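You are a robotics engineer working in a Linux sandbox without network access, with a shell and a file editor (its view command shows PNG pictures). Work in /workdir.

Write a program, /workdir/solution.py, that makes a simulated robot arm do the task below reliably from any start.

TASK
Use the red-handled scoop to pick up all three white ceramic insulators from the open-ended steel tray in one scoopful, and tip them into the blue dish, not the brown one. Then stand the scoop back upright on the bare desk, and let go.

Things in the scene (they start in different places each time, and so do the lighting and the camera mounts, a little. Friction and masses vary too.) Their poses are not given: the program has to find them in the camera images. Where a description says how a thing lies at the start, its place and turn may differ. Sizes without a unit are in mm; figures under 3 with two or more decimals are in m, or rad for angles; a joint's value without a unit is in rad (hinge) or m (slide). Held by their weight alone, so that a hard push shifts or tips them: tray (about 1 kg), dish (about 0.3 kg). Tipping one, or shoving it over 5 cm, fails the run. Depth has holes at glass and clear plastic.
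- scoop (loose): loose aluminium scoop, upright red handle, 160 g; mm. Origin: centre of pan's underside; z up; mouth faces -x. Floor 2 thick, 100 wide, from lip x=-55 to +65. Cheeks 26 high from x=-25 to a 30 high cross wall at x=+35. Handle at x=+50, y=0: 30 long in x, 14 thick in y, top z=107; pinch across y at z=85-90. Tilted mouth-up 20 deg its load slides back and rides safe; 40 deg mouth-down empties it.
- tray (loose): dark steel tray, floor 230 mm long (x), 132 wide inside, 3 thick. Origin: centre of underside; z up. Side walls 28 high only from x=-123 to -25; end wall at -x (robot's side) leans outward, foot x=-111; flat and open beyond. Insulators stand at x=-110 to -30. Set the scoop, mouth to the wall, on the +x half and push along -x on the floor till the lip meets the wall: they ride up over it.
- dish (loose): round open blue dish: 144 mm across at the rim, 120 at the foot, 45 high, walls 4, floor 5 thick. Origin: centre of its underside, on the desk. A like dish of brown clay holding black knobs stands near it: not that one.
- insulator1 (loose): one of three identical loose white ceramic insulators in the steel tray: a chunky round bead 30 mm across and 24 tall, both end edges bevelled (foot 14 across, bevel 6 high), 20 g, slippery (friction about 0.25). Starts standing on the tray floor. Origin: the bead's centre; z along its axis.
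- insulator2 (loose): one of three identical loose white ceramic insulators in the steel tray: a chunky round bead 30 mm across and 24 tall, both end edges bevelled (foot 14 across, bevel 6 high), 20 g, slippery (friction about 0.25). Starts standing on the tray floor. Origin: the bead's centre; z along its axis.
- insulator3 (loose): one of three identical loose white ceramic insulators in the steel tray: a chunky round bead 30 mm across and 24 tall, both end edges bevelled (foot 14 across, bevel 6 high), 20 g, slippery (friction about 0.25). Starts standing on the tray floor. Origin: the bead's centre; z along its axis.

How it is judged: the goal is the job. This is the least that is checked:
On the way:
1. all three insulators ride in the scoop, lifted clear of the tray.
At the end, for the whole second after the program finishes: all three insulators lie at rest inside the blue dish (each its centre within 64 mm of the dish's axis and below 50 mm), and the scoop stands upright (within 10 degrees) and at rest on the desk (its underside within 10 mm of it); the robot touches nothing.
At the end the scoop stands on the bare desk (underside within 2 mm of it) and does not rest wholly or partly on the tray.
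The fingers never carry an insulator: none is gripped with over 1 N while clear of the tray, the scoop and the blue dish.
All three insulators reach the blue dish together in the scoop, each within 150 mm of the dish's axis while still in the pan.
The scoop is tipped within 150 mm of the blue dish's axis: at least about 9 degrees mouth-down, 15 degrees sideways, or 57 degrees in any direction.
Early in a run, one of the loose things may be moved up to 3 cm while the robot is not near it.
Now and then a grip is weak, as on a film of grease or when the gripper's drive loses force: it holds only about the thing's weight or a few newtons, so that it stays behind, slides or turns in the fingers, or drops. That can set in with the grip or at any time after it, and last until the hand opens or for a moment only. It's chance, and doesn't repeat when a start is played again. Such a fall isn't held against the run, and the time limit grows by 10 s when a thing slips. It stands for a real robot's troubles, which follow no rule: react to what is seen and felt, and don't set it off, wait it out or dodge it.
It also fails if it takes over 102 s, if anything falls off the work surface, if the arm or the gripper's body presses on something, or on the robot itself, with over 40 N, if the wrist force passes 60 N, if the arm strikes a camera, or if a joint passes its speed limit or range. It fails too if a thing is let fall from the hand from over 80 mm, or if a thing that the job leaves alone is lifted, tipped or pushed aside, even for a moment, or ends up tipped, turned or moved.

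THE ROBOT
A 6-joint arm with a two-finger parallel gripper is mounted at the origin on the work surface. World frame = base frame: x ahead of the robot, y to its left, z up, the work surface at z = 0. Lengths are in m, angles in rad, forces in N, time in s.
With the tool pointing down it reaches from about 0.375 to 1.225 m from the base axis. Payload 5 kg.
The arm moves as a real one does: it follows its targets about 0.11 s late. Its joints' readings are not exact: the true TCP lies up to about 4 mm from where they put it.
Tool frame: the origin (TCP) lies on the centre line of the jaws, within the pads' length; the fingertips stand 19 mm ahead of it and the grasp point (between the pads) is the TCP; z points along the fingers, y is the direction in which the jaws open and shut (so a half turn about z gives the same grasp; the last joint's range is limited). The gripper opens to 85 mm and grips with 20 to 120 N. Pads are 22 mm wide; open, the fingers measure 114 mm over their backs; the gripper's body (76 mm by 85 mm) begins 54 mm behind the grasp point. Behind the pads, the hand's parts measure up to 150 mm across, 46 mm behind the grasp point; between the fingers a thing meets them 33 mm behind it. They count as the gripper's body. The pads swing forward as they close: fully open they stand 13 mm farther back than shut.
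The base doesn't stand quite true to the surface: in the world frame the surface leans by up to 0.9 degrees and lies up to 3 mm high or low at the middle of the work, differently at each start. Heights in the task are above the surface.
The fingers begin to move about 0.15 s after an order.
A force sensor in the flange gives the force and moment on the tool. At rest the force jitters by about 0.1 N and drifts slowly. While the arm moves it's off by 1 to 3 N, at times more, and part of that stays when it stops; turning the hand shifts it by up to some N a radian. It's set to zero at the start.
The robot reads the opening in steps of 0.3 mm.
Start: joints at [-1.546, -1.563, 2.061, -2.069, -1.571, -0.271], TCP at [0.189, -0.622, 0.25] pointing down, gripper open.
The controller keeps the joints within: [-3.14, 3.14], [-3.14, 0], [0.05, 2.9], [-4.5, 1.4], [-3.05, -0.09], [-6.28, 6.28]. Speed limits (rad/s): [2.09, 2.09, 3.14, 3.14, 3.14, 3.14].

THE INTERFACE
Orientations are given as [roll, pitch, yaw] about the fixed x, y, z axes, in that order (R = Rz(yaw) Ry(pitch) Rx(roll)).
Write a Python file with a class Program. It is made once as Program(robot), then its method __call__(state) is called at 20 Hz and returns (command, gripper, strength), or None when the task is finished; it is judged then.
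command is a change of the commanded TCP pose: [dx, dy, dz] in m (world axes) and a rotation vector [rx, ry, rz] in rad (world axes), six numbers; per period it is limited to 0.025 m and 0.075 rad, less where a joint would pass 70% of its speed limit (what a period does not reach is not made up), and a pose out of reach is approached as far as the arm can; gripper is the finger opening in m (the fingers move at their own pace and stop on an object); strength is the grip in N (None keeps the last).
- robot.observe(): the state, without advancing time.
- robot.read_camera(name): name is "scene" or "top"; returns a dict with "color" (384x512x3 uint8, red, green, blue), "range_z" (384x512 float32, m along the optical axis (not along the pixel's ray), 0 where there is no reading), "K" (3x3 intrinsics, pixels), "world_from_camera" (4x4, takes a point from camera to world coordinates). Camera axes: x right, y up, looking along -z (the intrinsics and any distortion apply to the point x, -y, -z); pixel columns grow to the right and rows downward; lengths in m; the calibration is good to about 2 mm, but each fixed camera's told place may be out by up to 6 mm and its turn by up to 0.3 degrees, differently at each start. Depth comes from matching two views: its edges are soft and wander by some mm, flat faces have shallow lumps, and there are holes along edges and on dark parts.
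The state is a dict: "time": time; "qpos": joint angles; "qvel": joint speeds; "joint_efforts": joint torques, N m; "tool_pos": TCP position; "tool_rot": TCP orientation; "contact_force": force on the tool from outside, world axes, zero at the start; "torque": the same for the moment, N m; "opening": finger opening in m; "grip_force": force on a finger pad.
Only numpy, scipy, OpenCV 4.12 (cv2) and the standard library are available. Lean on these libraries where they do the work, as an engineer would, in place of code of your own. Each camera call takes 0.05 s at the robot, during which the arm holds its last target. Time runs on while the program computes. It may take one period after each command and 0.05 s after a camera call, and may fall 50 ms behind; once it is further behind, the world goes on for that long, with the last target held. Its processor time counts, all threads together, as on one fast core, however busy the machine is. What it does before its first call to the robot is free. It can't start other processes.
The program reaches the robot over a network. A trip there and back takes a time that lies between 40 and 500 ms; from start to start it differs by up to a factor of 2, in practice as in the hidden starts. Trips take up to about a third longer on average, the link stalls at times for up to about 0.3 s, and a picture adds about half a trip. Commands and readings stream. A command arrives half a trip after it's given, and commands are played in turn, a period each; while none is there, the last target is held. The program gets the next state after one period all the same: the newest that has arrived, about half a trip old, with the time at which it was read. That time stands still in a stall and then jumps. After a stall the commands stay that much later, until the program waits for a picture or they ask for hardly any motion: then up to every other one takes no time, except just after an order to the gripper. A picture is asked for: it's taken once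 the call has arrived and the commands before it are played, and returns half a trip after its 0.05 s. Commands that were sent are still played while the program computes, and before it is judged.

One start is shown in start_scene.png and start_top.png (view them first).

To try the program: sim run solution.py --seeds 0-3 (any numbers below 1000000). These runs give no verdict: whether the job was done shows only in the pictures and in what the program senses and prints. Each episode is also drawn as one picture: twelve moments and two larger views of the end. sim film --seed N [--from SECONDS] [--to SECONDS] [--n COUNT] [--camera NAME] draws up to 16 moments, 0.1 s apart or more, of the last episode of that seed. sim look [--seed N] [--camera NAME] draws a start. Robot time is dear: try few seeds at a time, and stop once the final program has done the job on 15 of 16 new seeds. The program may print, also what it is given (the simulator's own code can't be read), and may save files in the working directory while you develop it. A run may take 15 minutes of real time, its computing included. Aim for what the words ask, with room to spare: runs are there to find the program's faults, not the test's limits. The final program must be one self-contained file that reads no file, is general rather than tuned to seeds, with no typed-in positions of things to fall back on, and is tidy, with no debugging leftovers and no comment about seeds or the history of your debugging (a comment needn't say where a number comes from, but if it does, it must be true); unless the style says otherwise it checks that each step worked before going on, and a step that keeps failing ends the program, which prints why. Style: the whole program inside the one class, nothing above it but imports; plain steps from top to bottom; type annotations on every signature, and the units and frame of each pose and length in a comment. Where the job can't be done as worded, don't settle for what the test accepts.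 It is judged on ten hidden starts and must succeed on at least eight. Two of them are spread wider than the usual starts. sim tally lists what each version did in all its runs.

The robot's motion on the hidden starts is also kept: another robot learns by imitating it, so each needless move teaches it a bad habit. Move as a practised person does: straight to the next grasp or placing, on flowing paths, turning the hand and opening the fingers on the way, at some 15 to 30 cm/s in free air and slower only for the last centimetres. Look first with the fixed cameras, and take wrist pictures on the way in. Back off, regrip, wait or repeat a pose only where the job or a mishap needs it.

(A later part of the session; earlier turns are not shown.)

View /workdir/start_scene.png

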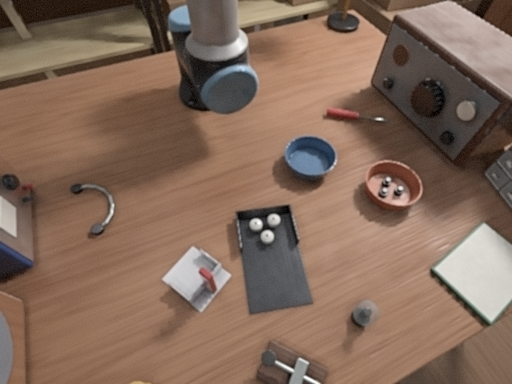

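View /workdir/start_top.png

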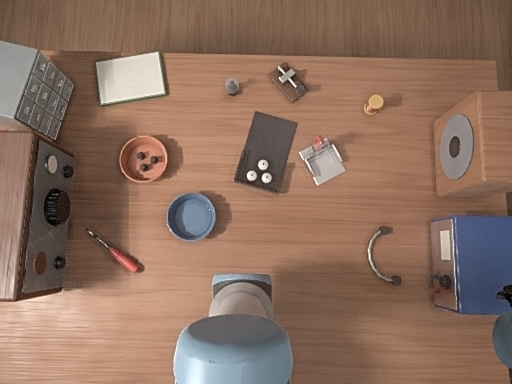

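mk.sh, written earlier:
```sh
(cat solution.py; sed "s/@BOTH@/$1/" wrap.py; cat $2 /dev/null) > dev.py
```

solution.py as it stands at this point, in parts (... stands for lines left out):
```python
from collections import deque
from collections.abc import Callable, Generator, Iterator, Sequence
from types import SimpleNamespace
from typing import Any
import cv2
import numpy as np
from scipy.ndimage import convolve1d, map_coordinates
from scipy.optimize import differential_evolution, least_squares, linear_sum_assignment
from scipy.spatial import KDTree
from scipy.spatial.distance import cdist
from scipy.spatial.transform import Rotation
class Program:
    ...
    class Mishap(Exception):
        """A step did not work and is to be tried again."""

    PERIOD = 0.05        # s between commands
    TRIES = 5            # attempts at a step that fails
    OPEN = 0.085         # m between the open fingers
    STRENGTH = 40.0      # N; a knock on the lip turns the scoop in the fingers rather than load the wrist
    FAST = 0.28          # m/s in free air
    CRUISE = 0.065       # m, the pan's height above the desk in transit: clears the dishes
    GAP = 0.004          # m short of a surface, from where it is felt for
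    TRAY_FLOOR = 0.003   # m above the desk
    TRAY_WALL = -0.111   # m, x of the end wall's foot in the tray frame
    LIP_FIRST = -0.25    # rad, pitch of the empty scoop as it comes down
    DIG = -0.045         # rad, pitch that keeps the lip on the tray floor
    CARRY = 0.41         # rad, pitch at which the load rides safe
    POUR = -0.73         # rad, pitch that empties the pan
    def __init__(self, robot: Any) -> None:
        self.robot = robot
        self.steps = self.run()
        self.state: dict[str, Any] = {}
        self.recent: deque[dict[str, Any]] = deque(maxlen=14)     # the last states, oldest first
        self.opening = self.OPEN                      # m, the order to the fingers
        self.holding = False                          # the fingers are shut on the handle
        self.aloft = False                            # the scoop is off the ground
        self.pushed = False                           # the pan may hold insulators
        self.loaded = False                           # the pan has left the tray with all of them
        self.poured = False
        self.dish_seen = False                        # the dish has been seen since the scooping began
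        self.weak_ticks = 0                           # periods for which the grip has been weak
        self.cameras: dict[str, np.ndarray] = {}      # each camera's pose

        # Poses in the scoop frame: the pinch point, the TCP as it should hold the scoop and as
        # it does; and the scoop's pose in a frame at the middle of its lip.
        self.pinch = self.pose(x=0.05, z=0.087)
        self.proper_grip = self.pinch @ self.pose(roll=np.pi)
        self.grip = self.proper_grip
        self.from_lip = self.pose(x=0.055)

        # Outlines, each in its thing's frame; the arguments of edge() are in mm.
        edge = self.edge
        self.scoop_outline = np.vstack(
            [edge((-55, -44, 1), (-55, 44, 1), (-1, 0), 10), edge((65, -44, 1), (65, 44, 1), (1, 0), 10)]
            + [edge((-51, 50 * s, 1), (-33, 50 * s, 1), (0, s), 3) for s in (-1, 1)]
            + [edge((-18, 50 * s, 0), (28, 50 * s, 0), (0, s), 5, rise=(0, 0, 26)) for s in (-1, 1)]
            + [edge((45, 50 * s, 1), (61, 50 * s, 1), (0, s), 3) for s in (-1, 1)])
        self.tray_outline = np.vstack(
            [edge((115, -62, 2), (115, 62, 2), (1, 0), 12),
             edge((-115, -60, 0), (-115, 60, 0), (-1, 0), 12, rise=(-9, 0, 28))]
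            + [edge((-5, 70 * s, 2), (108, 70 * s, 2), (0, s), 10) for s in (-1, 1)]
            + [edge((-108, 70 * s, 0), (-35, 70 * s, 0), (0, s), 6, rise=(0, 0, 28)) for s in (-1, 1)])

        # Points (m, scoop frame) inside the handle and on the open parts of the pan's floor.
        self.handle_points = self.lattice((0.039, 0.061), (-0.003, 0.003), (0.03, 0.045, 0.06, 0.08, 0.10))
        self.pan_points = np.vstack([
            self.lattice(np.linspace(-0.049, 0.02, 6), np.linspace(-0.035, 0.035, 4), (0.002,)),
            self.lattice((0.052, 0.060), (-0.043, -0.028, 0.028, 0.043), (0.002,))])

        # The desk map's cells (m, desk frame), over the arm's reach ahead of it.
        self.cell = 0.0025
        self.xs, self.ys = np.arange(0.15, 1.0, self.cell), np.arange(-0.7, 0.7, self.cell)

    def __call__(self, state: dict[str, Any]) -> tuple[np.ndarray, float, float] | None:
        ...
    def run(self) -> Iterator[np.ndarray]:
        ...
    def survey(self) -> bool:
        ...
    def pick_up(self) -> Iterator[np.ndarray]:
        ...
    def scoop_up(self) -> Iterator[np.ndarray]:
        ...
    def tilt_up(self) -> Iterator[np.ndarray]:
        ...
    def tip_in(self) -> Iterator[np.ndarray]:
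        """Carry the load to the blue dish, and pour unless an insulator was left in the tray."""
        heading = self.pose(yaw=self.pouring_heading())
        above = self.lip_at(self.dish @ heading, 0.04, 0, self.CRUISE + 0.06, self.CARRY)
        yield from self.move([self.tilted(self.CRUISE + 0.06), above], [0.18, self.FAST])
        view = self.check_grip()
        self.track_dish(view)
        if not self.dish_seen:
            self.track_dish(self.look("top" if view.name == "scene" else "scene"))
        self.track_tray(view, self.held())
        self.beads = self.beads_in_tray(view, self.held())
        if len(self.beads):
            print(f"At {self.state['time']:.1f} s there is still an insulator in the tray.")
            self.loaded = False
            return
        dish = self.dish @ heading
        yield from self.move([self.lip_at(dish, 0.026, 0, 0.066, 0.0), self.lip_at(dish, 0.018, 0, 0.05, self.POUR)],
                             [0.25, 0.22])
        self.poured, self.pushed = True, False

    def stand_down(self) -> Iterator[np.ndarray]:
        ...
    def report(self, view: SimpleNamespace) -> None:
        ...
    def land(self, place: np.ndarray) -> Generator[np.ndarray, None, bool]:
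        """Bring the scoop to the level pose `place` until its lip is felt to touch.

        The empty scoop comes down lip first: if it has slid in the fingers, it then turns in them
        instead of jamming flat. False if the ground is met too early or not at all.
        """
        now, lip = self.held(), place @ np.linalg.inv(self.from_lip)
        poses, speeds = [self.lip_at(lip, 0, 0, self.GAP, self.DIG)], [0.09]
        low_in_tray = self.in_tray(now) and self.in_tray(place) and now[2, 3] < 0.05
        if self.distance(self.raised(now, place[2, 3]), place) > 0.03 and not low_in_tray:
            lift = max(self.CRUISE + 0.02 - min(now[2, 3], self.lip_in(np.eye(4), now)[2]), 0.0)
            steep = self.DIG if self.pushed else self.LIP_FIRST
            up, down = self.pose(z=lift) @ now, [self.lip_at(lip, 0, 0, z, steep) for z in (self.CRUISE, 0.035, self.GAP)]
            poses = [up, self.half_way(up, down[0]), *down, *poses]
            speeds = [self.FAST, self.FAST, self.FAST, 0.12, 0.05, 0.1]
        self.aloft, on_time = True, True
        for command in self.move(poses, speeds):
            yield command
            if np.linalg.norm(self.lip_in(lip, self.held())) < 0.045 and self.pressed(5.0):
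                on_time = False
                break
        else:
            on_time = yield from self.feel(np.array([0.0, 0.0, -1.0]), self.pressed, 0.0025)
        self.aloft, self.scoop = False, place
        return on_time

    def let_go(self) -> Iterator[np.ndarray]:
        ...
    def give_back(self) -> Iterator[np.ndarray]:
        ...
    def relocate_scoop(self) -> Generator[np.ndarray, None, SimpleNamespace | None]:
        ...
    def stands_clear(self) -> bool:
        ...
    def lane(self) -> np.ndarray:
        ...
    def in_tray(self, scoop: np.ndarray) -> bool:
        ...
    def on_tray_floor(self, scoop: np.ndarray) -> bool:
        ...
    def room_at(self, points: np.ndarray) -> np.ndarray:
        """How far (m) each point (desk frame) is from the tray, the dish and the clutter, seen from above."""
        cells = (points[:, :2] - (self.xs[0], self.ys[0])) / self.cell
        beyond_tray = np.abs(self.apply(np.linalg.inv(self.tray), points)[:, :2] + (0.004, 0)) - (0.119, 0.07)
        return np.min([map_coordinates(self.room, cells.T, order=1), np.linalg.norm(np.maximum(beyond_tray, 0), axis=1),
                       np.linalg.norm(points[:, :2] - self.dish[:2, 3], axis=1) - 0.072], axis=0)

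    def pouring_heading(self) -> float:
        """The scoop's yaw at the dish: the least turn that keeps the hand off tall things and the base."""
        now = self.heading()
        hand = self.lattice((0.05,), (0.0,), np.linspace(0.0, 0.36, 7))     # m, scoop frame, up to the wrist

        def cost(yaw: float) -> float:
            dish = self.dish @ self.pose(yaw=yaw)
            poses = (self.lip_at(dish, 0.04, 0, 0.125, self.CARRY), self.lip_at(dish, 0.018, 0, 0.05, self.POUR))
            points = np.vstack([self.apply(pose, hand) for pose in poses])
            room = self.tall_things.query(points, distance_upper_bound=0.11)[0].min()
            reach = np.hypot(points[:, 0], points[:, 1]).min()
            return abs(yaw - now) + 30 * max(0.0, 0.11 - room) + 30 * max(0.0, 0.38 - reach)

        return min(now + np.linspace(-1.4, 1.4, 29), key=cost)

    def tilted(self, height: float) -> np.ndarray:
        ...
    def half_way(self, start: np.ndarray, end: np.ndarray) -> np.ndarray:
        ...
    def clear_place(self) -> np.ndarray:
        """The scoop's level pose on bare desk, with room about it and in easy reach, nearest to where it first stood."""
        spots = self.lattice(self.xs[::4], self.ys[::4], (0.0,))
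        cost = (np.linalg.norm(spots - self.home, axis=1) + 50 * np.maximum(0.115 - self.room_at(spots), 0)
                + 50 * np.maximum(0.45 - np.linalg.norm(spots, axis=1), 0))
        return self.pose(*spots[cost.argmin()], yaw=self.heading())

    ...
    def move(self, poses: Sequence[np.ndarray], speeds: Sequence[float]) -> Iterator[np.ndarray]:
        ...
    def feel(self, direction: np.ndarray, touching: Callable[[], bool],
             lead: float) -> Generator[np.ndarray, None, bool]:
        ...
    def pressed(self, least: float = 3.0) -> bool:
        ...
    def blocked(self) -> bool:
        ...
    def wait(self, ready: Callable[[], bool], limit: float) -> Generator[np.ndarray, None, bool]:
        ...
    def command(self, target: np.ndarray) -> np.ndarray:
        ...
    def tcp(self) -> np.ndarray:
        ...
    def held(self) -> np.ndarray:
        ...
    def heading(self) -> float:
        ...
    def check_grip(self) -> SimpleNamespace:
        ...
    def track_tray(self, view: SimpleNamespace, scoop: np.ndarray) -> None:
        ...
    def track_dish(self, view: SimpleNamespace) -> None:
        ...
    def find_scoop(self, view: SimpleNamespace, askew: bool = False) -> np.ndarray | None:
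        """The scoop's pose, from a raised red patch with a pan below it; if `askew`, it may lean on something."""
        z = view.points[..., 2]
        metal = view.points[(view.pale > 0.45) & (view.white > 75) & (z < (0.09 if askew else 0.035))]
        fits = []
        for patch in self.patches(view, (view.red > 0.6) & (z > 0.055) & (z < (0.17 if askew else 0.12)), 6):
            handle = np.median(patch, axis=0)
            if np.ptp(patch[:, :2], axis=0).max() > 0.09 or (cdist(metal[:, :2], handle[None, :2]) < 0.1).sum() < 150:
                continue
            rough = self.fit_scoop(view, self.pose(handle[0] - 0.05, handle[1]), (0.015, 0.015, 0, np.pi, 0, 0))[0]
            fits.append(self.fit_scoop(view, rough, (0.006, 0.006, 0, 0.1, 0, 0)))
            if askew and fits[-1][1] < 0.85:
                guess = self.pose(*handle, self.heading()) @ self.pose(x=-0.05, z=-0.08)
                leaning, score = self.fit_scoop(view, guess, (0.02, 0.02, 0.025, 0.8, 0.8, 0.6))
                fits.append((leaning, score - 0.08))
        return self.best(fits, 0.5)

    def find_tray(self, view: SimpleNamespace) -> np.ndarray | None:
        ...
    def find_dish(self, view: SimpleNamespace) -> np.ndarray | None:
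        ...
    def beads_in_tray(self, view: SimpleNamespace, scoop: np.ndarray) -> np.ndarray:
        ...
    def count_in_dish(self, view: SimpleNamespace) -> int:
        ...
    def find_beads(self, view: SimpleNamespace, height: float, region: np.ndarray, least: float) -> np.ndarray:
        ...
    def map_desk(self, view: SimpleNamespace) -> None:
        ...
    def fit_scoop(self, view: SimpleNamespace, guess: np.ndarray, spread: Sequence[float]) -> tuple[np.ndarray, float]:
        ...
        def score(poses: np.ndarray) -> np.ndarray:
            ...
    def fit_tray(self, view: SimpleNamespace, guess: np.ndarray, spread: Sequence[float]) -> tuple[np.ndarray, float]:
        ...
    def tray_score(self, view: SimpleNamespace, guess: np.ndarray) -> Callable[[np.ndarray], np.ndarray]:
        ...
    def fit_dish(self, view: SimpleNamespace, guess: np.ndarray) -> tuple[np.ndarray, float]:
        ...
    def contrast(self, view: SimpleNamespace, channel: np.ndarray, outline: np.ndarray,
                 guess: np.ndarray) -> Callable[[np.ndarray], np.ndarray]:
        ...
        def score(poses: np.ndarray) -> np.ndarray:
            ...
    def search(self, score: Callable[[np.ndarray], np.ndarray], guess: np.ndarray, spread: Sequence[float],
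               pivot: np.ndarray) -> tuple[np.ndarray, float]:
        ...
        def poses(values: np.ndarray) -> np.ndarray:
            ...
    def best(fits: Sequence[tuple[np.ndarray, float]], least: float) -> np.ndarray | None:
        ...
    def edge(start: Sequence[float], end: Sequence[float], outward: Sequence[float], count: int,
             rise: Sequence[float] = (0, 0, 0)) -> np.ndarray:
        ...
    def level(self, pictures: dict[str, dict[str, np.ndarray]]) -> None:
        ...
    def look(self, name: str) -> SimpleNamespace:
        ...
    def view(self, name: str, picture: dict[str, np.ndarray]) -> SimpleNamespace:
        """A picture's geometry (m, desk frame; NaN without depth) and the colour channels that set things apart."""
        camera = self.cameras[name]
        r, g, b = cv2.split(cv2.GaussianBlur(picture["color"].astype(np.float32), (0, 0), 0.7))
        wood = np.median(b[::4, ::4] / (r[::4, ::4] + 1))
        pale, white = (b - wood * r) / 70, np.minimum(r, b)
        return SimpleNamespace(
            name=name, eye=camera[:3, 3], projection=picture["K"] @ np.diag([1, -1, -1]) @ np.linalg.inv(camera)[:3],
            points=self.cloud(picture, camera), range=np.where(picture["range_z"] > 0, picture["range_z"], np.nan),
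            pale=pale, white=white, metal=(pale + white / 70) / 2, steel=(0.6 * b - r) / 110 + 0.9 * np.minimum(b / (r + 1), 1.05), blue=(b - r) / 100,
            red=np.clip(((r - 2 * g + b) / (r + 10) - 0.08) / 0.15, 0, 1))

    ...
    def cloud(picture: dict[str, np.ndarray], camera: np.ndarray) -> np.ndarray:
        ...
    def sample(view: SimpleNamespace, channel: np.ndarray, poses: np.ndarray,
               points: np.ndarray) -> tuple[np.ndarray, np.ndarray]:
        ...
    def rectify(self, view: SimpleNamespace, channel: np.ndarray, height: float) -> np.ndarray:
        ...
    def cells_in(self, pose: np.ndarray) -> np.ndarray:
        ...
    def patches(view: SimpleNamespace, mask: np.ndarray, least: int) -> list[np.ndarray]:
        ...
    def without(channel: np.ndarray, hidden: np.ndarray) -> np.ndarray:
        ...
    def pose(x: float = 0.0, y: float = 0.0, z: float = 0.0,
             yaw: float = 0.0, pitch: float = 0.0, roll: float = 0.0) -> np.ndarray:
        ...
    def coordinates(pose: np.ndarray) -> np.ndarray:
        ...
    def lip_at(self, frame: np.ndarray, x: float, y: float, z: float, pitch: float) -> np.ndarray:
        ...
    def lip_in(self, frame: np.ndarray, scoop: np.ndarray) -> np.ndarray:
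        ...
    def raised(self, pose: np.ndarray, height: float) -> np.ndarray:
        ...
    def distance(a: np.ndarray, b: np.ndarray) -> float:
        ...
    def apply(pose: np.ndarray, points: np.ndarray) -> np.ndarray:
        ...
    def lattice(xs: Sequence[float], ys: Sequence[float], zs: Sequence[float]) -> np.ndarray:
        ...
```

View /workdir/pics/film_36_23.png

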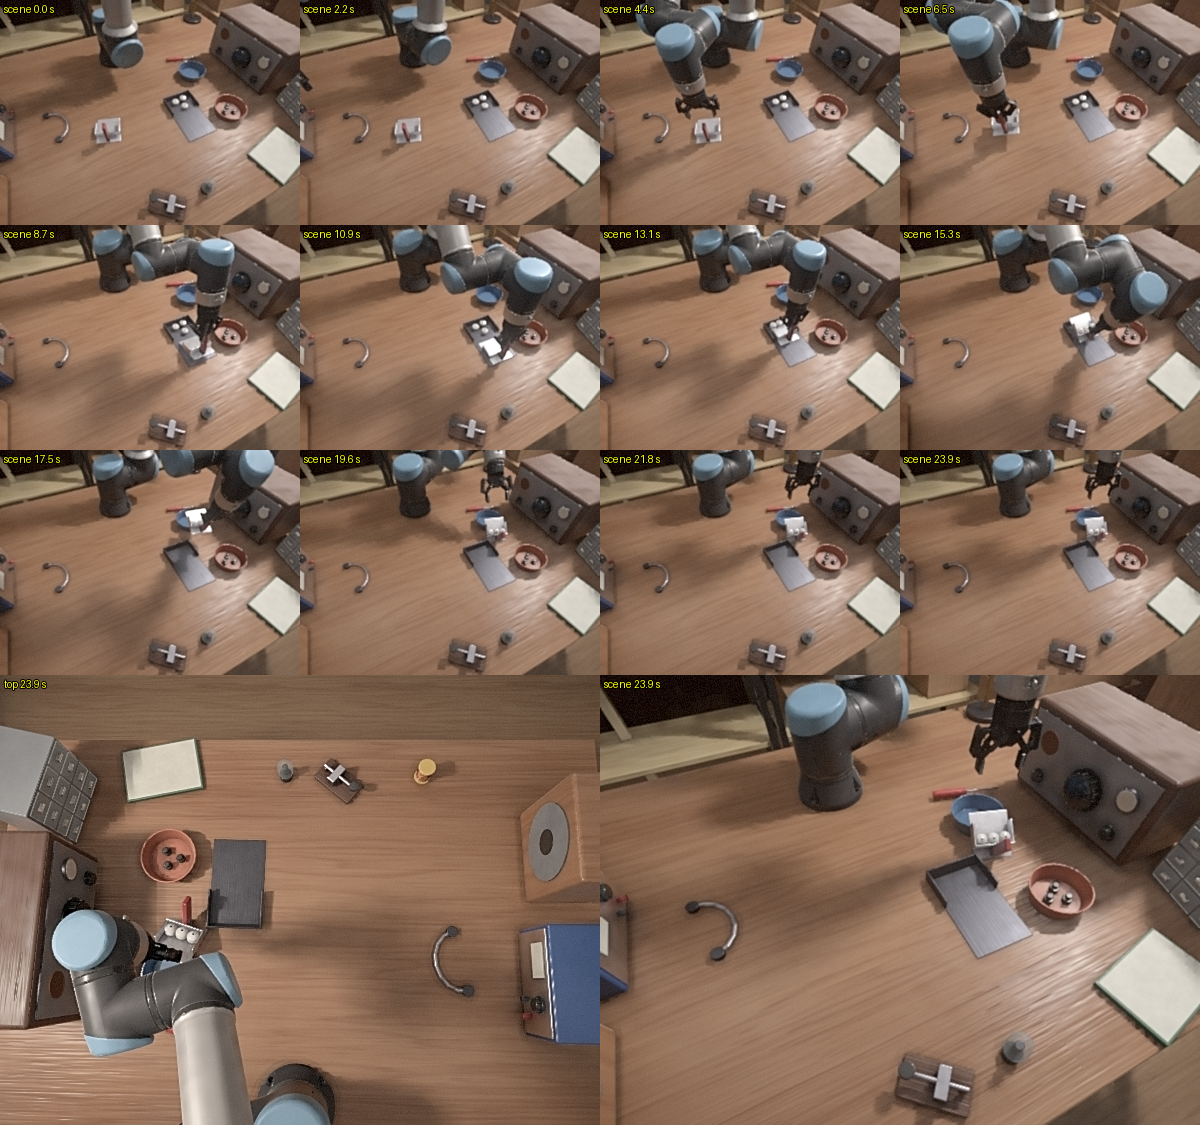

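```bash
cd /workdir && cat ov.py; cat wrap.py; cat t9.py; cat dt.sh; cat mk.sh; ls logs old | head -60
```

```text
from util import *
from solution import Program
import sys
def getview(r):
    P=Program(None);P.cameras[r[2]]=r[4];P.state=r[5]
    for k,v in r[6].items(): setattr(P,k,v)
    return P,P.view(r[2],r[3])
def crop(P,v,r,Ts,S=4,W=96):
    u=v.projection@Ts[0][0][:,3];u=(u[:2]/u[2]).round()
    im=cv2.resize(cv2.getRectSubPix(np.ascontiguousarray(r[3]['color'][...,::-1]),(W+1,W+1),tuple(u)),None,fx=S,fy=S,interpolation=cv2.INTER_CUBIC)
    for T,col in Ts:
        pts=np.vstack([P.scoop_outline[:,0],P.scoop_outline[:,1],P.lattice((.035,.065),(-.007,.007),(.05,.107))]);q=v.projection@T@np.c_[pts,np.ones(len(pts))].T
        for x in (q[:2]/q[2]).T: cv2.circle(im,tuple(np.round((x-u+W/2+.5)*S-.5).astype(int)),1,col,-1)
    return im
def sheet(ims,n=5):
    ims=ims+[ims[0]*0]*(-len(ims)%n);cv2.imwrite('v.png',np.vstack([np.hstack(ims[i:i+n]) for i in range(0,len(ims),n)]))
if __name__=='__main__':
  ims=[]
  for f in sys.argv[1:]:
    for r in rd(f):
      if r[0]=='p' and 'check_grip' in r[1]:
        P,v=getview(r);e=P.tcp()@np.linalg.inv(P.grip)
        s,sc=P.fit_scoop(v,e@P.pose(z=-.014),(0.02, 0.012, 0.022, 0, 0.75, 0))
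        ims.append(cv2.putText(crop(P,v,r,[(e,(0,0,255)),(s,(0,255,0))]),f'{f[-8:-4]} {r[1][:7]} {sc:.2f}',(3,15),0,.55,(0,255,255),1))
  sheet(ims)

import pickle, os, time, inspect
Base = Program
class Program(Base):
    BOTH = @BOTH@
    def __init__(self, robot):
        Base.__init__(self, robot)
        self.name=f'logs/r{int(time.time()*1000)%10**9}_{os.getpid()}.pkl'; self.f=open(self.name,'wb'); print(self.name); self.tag=''; self.last=''
    def where(self):
        f=inspect.currentframe(); names=[]; f=f.f_back
        while f: names.append(f.f_code.co_name); f=f.f_back
        return '/'.join(n for n in names[::-1] if n in('survey','pick_up','scoop_up','tilt_up','tip_in','stand_down','land','give_back','relocate_scoop','report','let_go','feel','wait','check_grip'))
    def __call__(self, s):
        c=Base.__call__(self,s)
        pickle.dump(('s',self.tag,s,getattr(self,'target',None),self.grip,getattr(self,'world_from_desk',None)),self.f); self.f.flush()
        return c
    def command(self,t):
        self.tag=self.where(); return Base.command(self,t)
    def view(self,name,pic):
        info={k:np.copy(getattr(self,k)) for k in('scoop','tray','dish','beads','grip','target','world_from_desk') if hasattr(self,k)}
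        pickle.dump(('p',self.where(),name,pic,self.cameras[name].copy(),self.state,info),self.f)
        return Base.view(self,name,pic)
    def look(self,name):
        v=Base.look(self,name)
        if self.BOTH: Base.look(self,'top' if name=='scene' else 'scene')
        return v
    def fit_scoop(self,v,g,sp):
        p,s=Base.fit_scoop(self,v,g,sp); self.fit=(getattr(self,'fit',())+(round(s,2),))[-4:]
        if 'check_grip' not in self.where() and 'survey' not in self.where(): print(f"{self.state['time']:.1f} {self.where()} fit {s:.2f}",(self.coordinates(np.linalg.inv(g)@p)*[1000,1000,1000,57.3,57.3,57.3]).round(1)+0)
        return p,s
    def check_grip(self,*a,**k):
        g=self.grip;self.fit=()
        try: return Base.check_grip(self,*a,**k)
        finally: print(f"{self.state['time']:.1f} {self.where()} scores {self.fit} grip change",(self.coordinates(g@np.linalg.inv(self.grip))*[1000,1000,1000,57.3,57.3,57.3]).round(1))
    def track_tray(self,v,sc):
        t,b=self.tray,self.beads.copy(); Base.track_tray(self,v,sc)
        if b.shape!=self.beads.shape or (b!=self.beads).any(): print('  beads',(b*1000).round().tolist(),'->',(self.beads*1000).round().tolist())
        if t is not self.tray: print('  moved tray',(self.coordinates(np.linalg.inv(t)@self.tray)[[0,1,3]]*[1000,1000,57.3]).round(1))
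    def track_dish(self,v):
        d=self.dish; Base.track_dish(self,v)
        if d is not self.dish: print('  moved dish',((self.dish-d)[:2,3]*1000).round(1))
    def feel(self,d,r,l):
        s=self.target; ok=yield from Base.feel(self,d,r,l)
        print(f"{self.state['time']:.1f} {self.where()} {ok} after {(self.target-s)[:3,3]@d*1000:.1f} mm"); return ok
from ov import *
ims=[]
for f in sys.argv[1:]:
    for r in rd(f):
      if r[0]=='p' and r[1] not in('survey','report'):
        P,v=getview(r);T=P.held() if r[1] not in('pick_up','relocate_scoop') else P.scoop
        im=crop(P,v,r,[(T,(0,0,255))],3,128)
        ims.append(cv2.putText(im,f'{f[-8:-4]} {r[1][:9]} {r[2]} {r[5]["time"]:.1f}',(3,15),0,.55,(0,255,255),1))
sheet(ims,5)
dt () 
{ 
    sed "s|@TAG@|$1|g;s/@AT@/$2/g;s/@N@/$3/g;s/@OPEN@/$4/g" drop.tpl > d.tmp;
    sh mk.sh False d.tmp;
    cp dev.py dev$5.py;
    sim run dev$5.py --seeds $5
}
(cat solution.py; sed "s/@BOTH@/$1/" wrap.py; cat $2 /dev/null) > dev.py
logs:
r220037106_26304.pkl
r220067891_27448.pkl

old:
r218372569_7124.pkl
r218372795_7126.pkl
r218372952_7128.pkl
r218372957_7127.pkl
r219015501_14300.pkl
r219015534_14301.pkl
r219015608_14298.pkl
r219015670_14299.pkl
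r219311453_18171.pkl
r219311460_18173.pkl
r219311582_18170.pkl
r219311869_18169.pkl
r219623945_22592.pkl
r219665762_23785.pkl
r219719051_24890.pkl
```

```bash
cd /workdir && cat > t16.py <<'E'
from ov import *
import time
ims=[]
for f in sys.argv[1:]:
    for r in rd(f):
      if r[0]=='p' and r[1]=='relocate_scoop':
        P,v=getview(r)
        z=v.points[...,2]
        print(r[2],r[5]['time'],'heading',P.heading(), P.coordinates(P.dish)[:2])
        for patch in P.patches(v,(v.red>0.6)&(z>0.055)&(z<0.17),6):
            h=np.median(patch,axis=0)
            if np.linalg.norm(h[:2]-P.held()[:2,3])>0.3: continue
            guess=P.pose(*h,P.heading())@P.pose(x=-0.05,z=-0.08)
            t=time.process_time()
            a,s=P.fit_scoop(v,guess,(0.02,0.02,0.025,0.8,0.8,0.6))
            b,s2=P.fit_scoop(v,a,(0.012,0.012,0.012,0.25,0.25,0.25))
            print(h.round(3),len(patch),round(s,2),P.coordinates(a).round(3),round(s2,2),P.coordinates(b).round(3),time.process_time()-t)
            ims.append(cv2.putText(crop(P,v,r,[(a,(0,0,255)),(b,(0,255,0))],5,110),f'{r[2]} {s:.2f} {s2:.2f}',(3,15),0,.55,(0,255,255),1))
sheet(ims,3)
E
python3 t16.py logs/r220037106_26304.pkl logs/r220067891_27448.pkl
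```

View /workdir/v.png

```text
scene 19.5583 heading -0.22434182500606042 [0.3093 0.3127]
[0.471 0.269 0.078] 78 0.57 [ 0.388  0.306  0.038 -0.424  0.615 -0.056] 0.87 [ 0.386  0.303  0.04  -0.257  0.621  0.045] 0.569856176
scene 21.3667 heading -0.22434182500606042 [0.3093 0.3127]
[0.472 0.267 0.075] 89 0.53 [ 0.389  0.303  0.037 -0.336  0.578 -0.002] 0.86 [ 0.387  0.301  0.039 -0.273  0.6    0.028] 0.5023477120000002
top 22.0833 heading -0.22434182500606042 [0.3093 0.3127]
[0.469 0.269 0.074] 103 0.56 [ 0.389  0.301  0.047 -0.177  0.694  0.18 ] 0.67 [ 0.389  0.3    0.044 -0.239  0.708  0.071] 0.47975883900000005
scene 14.475 heading -0.5382891672675896 [0.5597 0.3545]
[ 0.537 -0.084  0.089] 212 1.07 [ 0.495 -0.041  0.016 -0.532  0.024  0.263] 1.07 [ 0.495 -0.041  0.016 -0.53   0.02   0.266] 0.3599330169999999
scene 15.8417 heading -0.5382891672675896 [0.5597 0.3545]
[0.417 0.189 0.102] 7 0.35 [ 0.368  0.227  0.012 -0.851  0.029 -0.265] 0.35 [ 0.368  0.227  0.012 -0.851  0.029 -0.265] 0.5265435049999998
[ 0.537 -0.084  0.088] 221 1.05 [ 0.496 -0.041  0.016 -0.532  0.012  0.258] 1.05 [ 0.496 -0.041  0.016 -0.533  0.014  0.26 ] 0.32806839200000004
scene 32.0083 heading -0.525179635459592 [0.5597 0.3545]
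[ 0.479 -0.302  0.085] 229 1.03 [ 0.429 -0.281  0.    -0.516 -0.002  0.022] 1.03 [ 0.429 -0.281  0.    -0.518 -0.002  0.02 ] 0.3625115360000004
[ 0.428 -0.559  0.08 ] 259 0.4 [ 0.424 -0.509 -0.002 -1.325  0.003  0.011] 0.4 [ 0.423 -0.513 -0.002 -1.421 -0.001  0.001] 0.5330706799999998
```

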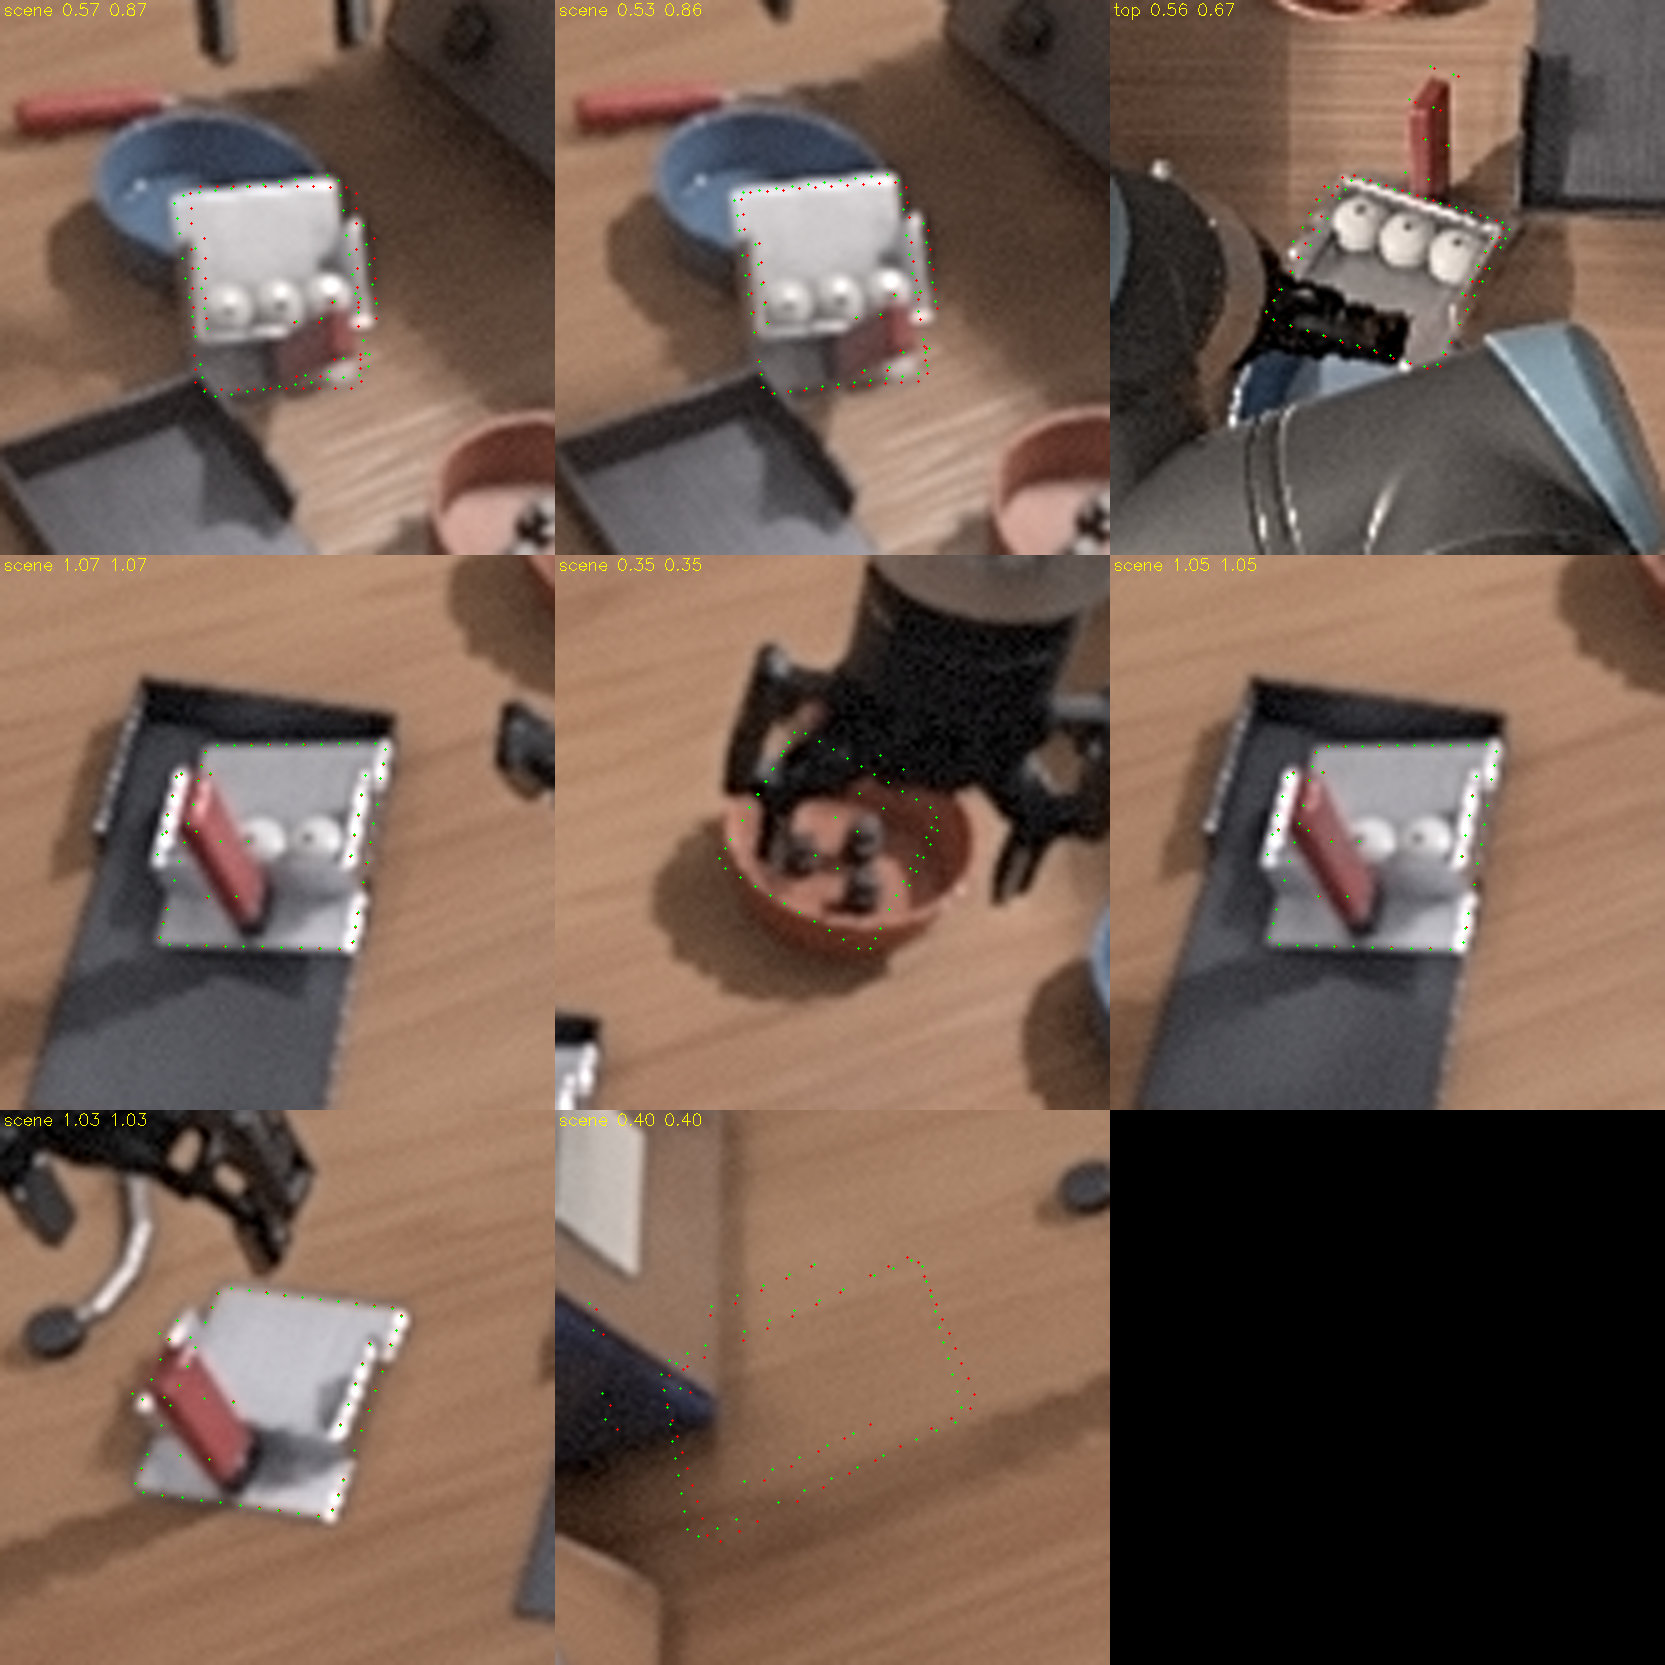

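```bash
cd /workdir && python3 - <<'E'
s=open('solution.py').read()
def rep(a,b):
    global s
    assert s.count(a)==1,a
    s=s.replace(a,b)
rep("""                leaning, score = self.fit_scoop(view, guess, (0.02, 0.02, 0.025, 0.8, 0.8, 0.6))
""","""                rough = self.fit_scoop(view, guess, (0.02, 0.02, 0.025, 0.8, 0.8, 0.6))[0]
                leaning, score = self.fit_scoop(view, rough, (0.012, 0.012, 0.012, 0.25, 0.25, 0.25))
""")
rep("""        self.poured = False
""","""        self.poured = False                           # the pan has been tipped over the dish
""")
rep("""            up, down = self.pose(z=lift) @ now, [self.lip_at(lip, 0, 0, z, steep) for z in (self.CRUISE, 0.035, self.GAP)]
""","""            up = self.pose(z=lift) @ now
            down = [self.lip_at(lip, 0, 0, z, steep) for z in (self.CRUISE, 0.035, self.GAP)]
""")
rep('''"""The scoop's level pose on bare desk, with room about it and in easy reach, nearest to where it first stood."""''',
'''"""The scoop's level pose on roomy bare desk in easy reach, nearest to where it first stood."""''')
rep("""            pale=pale, white=white, metal=(pale + white / 70) / 2, steel=(0.6 * b - r) / 110 + 0.9 * np.minimum(b / (r + 1), 1.05), blue=(b - r) / 100,
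""","""            pale=pale, white=white, metal=(pale + white / 70) / 2, blue=(b - r) / 100,
            steel=(0.6 * b - r) / 110 + 0.9 * np.minimum(b / (r + 1), 1.05),
""")
# one definition of the pouring path
rep("""        heading = self.pose(yaw=self.pouring_heading())
        above = self.lip_at(self.dish @ heading, 0.04, 0, self.CRUISE + 0.06, self.CARRY)
        yield from self.move([self.tilted(self.CRUISE + 0.06), above], [0.18, self.FAST])
""","""        yaw = self.pouring_heading()
        yield from self.move([self.tilted(self.LADEN), self.pouring_path(yaw)[0]], [0.18, self.FAST])
""")
rep("""        dish = self.dish @ heading
        yield from self.move([self.lip_at(dish, 0.026, 0, 0.066, 0.0), self.lip_at(dish, 0.018, 0, 0.05, self.POUR)],
                             [0.25, 0.22])
""","""        yield from self.move(self.pouring_path(yaw)[1:], [0.25, 0.22])
""")
rep("""    def pouring_heading(self) -> float:
        \"\"\"The scoop's yaw at the dish: the least turn that keeps the hand off tall things and the base.\"\"\"
""","""    def pouring_path(self, yaw: float) -> list[np.ndarray]:
        \"\"\"The scoop's poses over the dish at this yaw (rad, desk frame): arriving, level, and tipped.\"\"\"
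        dish = self.dish @ self.pose(yaw=yaw)
        return [self.lip_at(dish, 0.04, 0, self.LADEN, self.CARRY), self.lip_at(dish, 0.026, 0, 0.066, 0.0),
                self.lip_at(dish, 0.018, 0, 0.05, self.POUR)]

    def pouring_heading(self) -> float:
        \"\"\"The scoop's yaw (rad) at the dish: the least turn that keeps the hand off tall things and the base.\"\"\"
""")
rep("""            dish = self.dish @ self.pose(yaw=yaw)
            poses = (self.lip_at(dish, 0.04, 0, 0.125, self.CARRY), self.lip_at(dish, 0.018, 0, 0.05, self.POUR))
            points = np.vstack([self.apply(pose, hand) for pose in poses])
""","""            points = np.vstack([self.apply(pose, hand) for pose in self.pouring_path(yaw)])
""")
rep("""    CRUISE = 0.065       # m, the pan's height above the desk in transit: clears the dishes
""","""    CRUISE = 0.065       # m, the empty pan's least height above the desk in transit: clears the dishes
    LADEN = 0.125        # m, the lip's height above the desk while the load is carried mouth-up
""")
open('solution.py','w').write(s)
E
awk 'length>120{print FILENAME": "FNR}' solution.py; rm -f logs/*.old; mv logs/* old/; . ./dt.sh; dt tip_in 42 5 0.02 23
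```

```text
seed 23: ran (35.66 s, 1.48 s of it while the program computed)
  peaks (forces smoothed over 0.04 s; joint_speed as a share of its limit): {'wrist_N': 10.82, 'joint_speed': 0.52}
  printed:
    logs/r220175345_28796.pkl
    4.2 pick_up fit 1.04 [ 0.8 -0.2  0.   0.5  0.   0. ]
    10.3 scoop_up/land/feel True after 5.0 mm
    10.7 scoop_up fit 0.71 [ 0. -1.  0.  0.  0.  0.]
      moved dish [-13.7  -9.7]
    13.5 scoop_up/feel True after 6.8 mm
    14.9 tilt_up/check_grip scores (0.63, 0.65) grip change [ 1.1 -0.2  0.   0.   0.   0. ]
    16.8 tip_in/check_grip scores (0.66, 0.62) grip change [ 1.  -0.3 -0.  -0.   0.  -0. ]
    TEST DROP 17.625
    At 18.4 s the scoop has left the fingers.
    19.5 relocate_scoop fit 0.44 [-11.2  25.8   0.   -1.    0.    0. ]
    21.2 relocate_scoop fit 0.49 [ 76.8 -44.5   0.  126.3   0.    0. ]
    21.2 relocate_scoop fit 0.48 [ 1.3 -0.8  0.   0.3  0.   0. ]
    21.2 relocate_scoop fit 0.85 [-37.   -1.6  24.3   7.9  26.   -1.1]
    21.2 relocate_scoop fit 0.85 [-1.8  0.1 -0.9  2.6  0.6 -0.4]
    23.4 pick_up fit 0.60 [ 1.4  2.6  0.  -7.3  0.   0. ]
    26.0 tilt_up/check_grip scores (0.65, 0.72) grip change [ 7.9 -3.8  0.   0.   0.  -0. ]
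    27.1 tip_in/check_grip scores (0.71, 0.72) grip change [-0.9  2.7  0.   0.   0.  -0. ]
    34.1 relocate_scoop fit 1.06 [-8.7 -5.1  0.  -0.6  0.   0. ]
    Done.
seed 23 drawn, picture: /workdir/pics/film_38_23.png
1 run
```

View /workdir/pics/film_38_23.png

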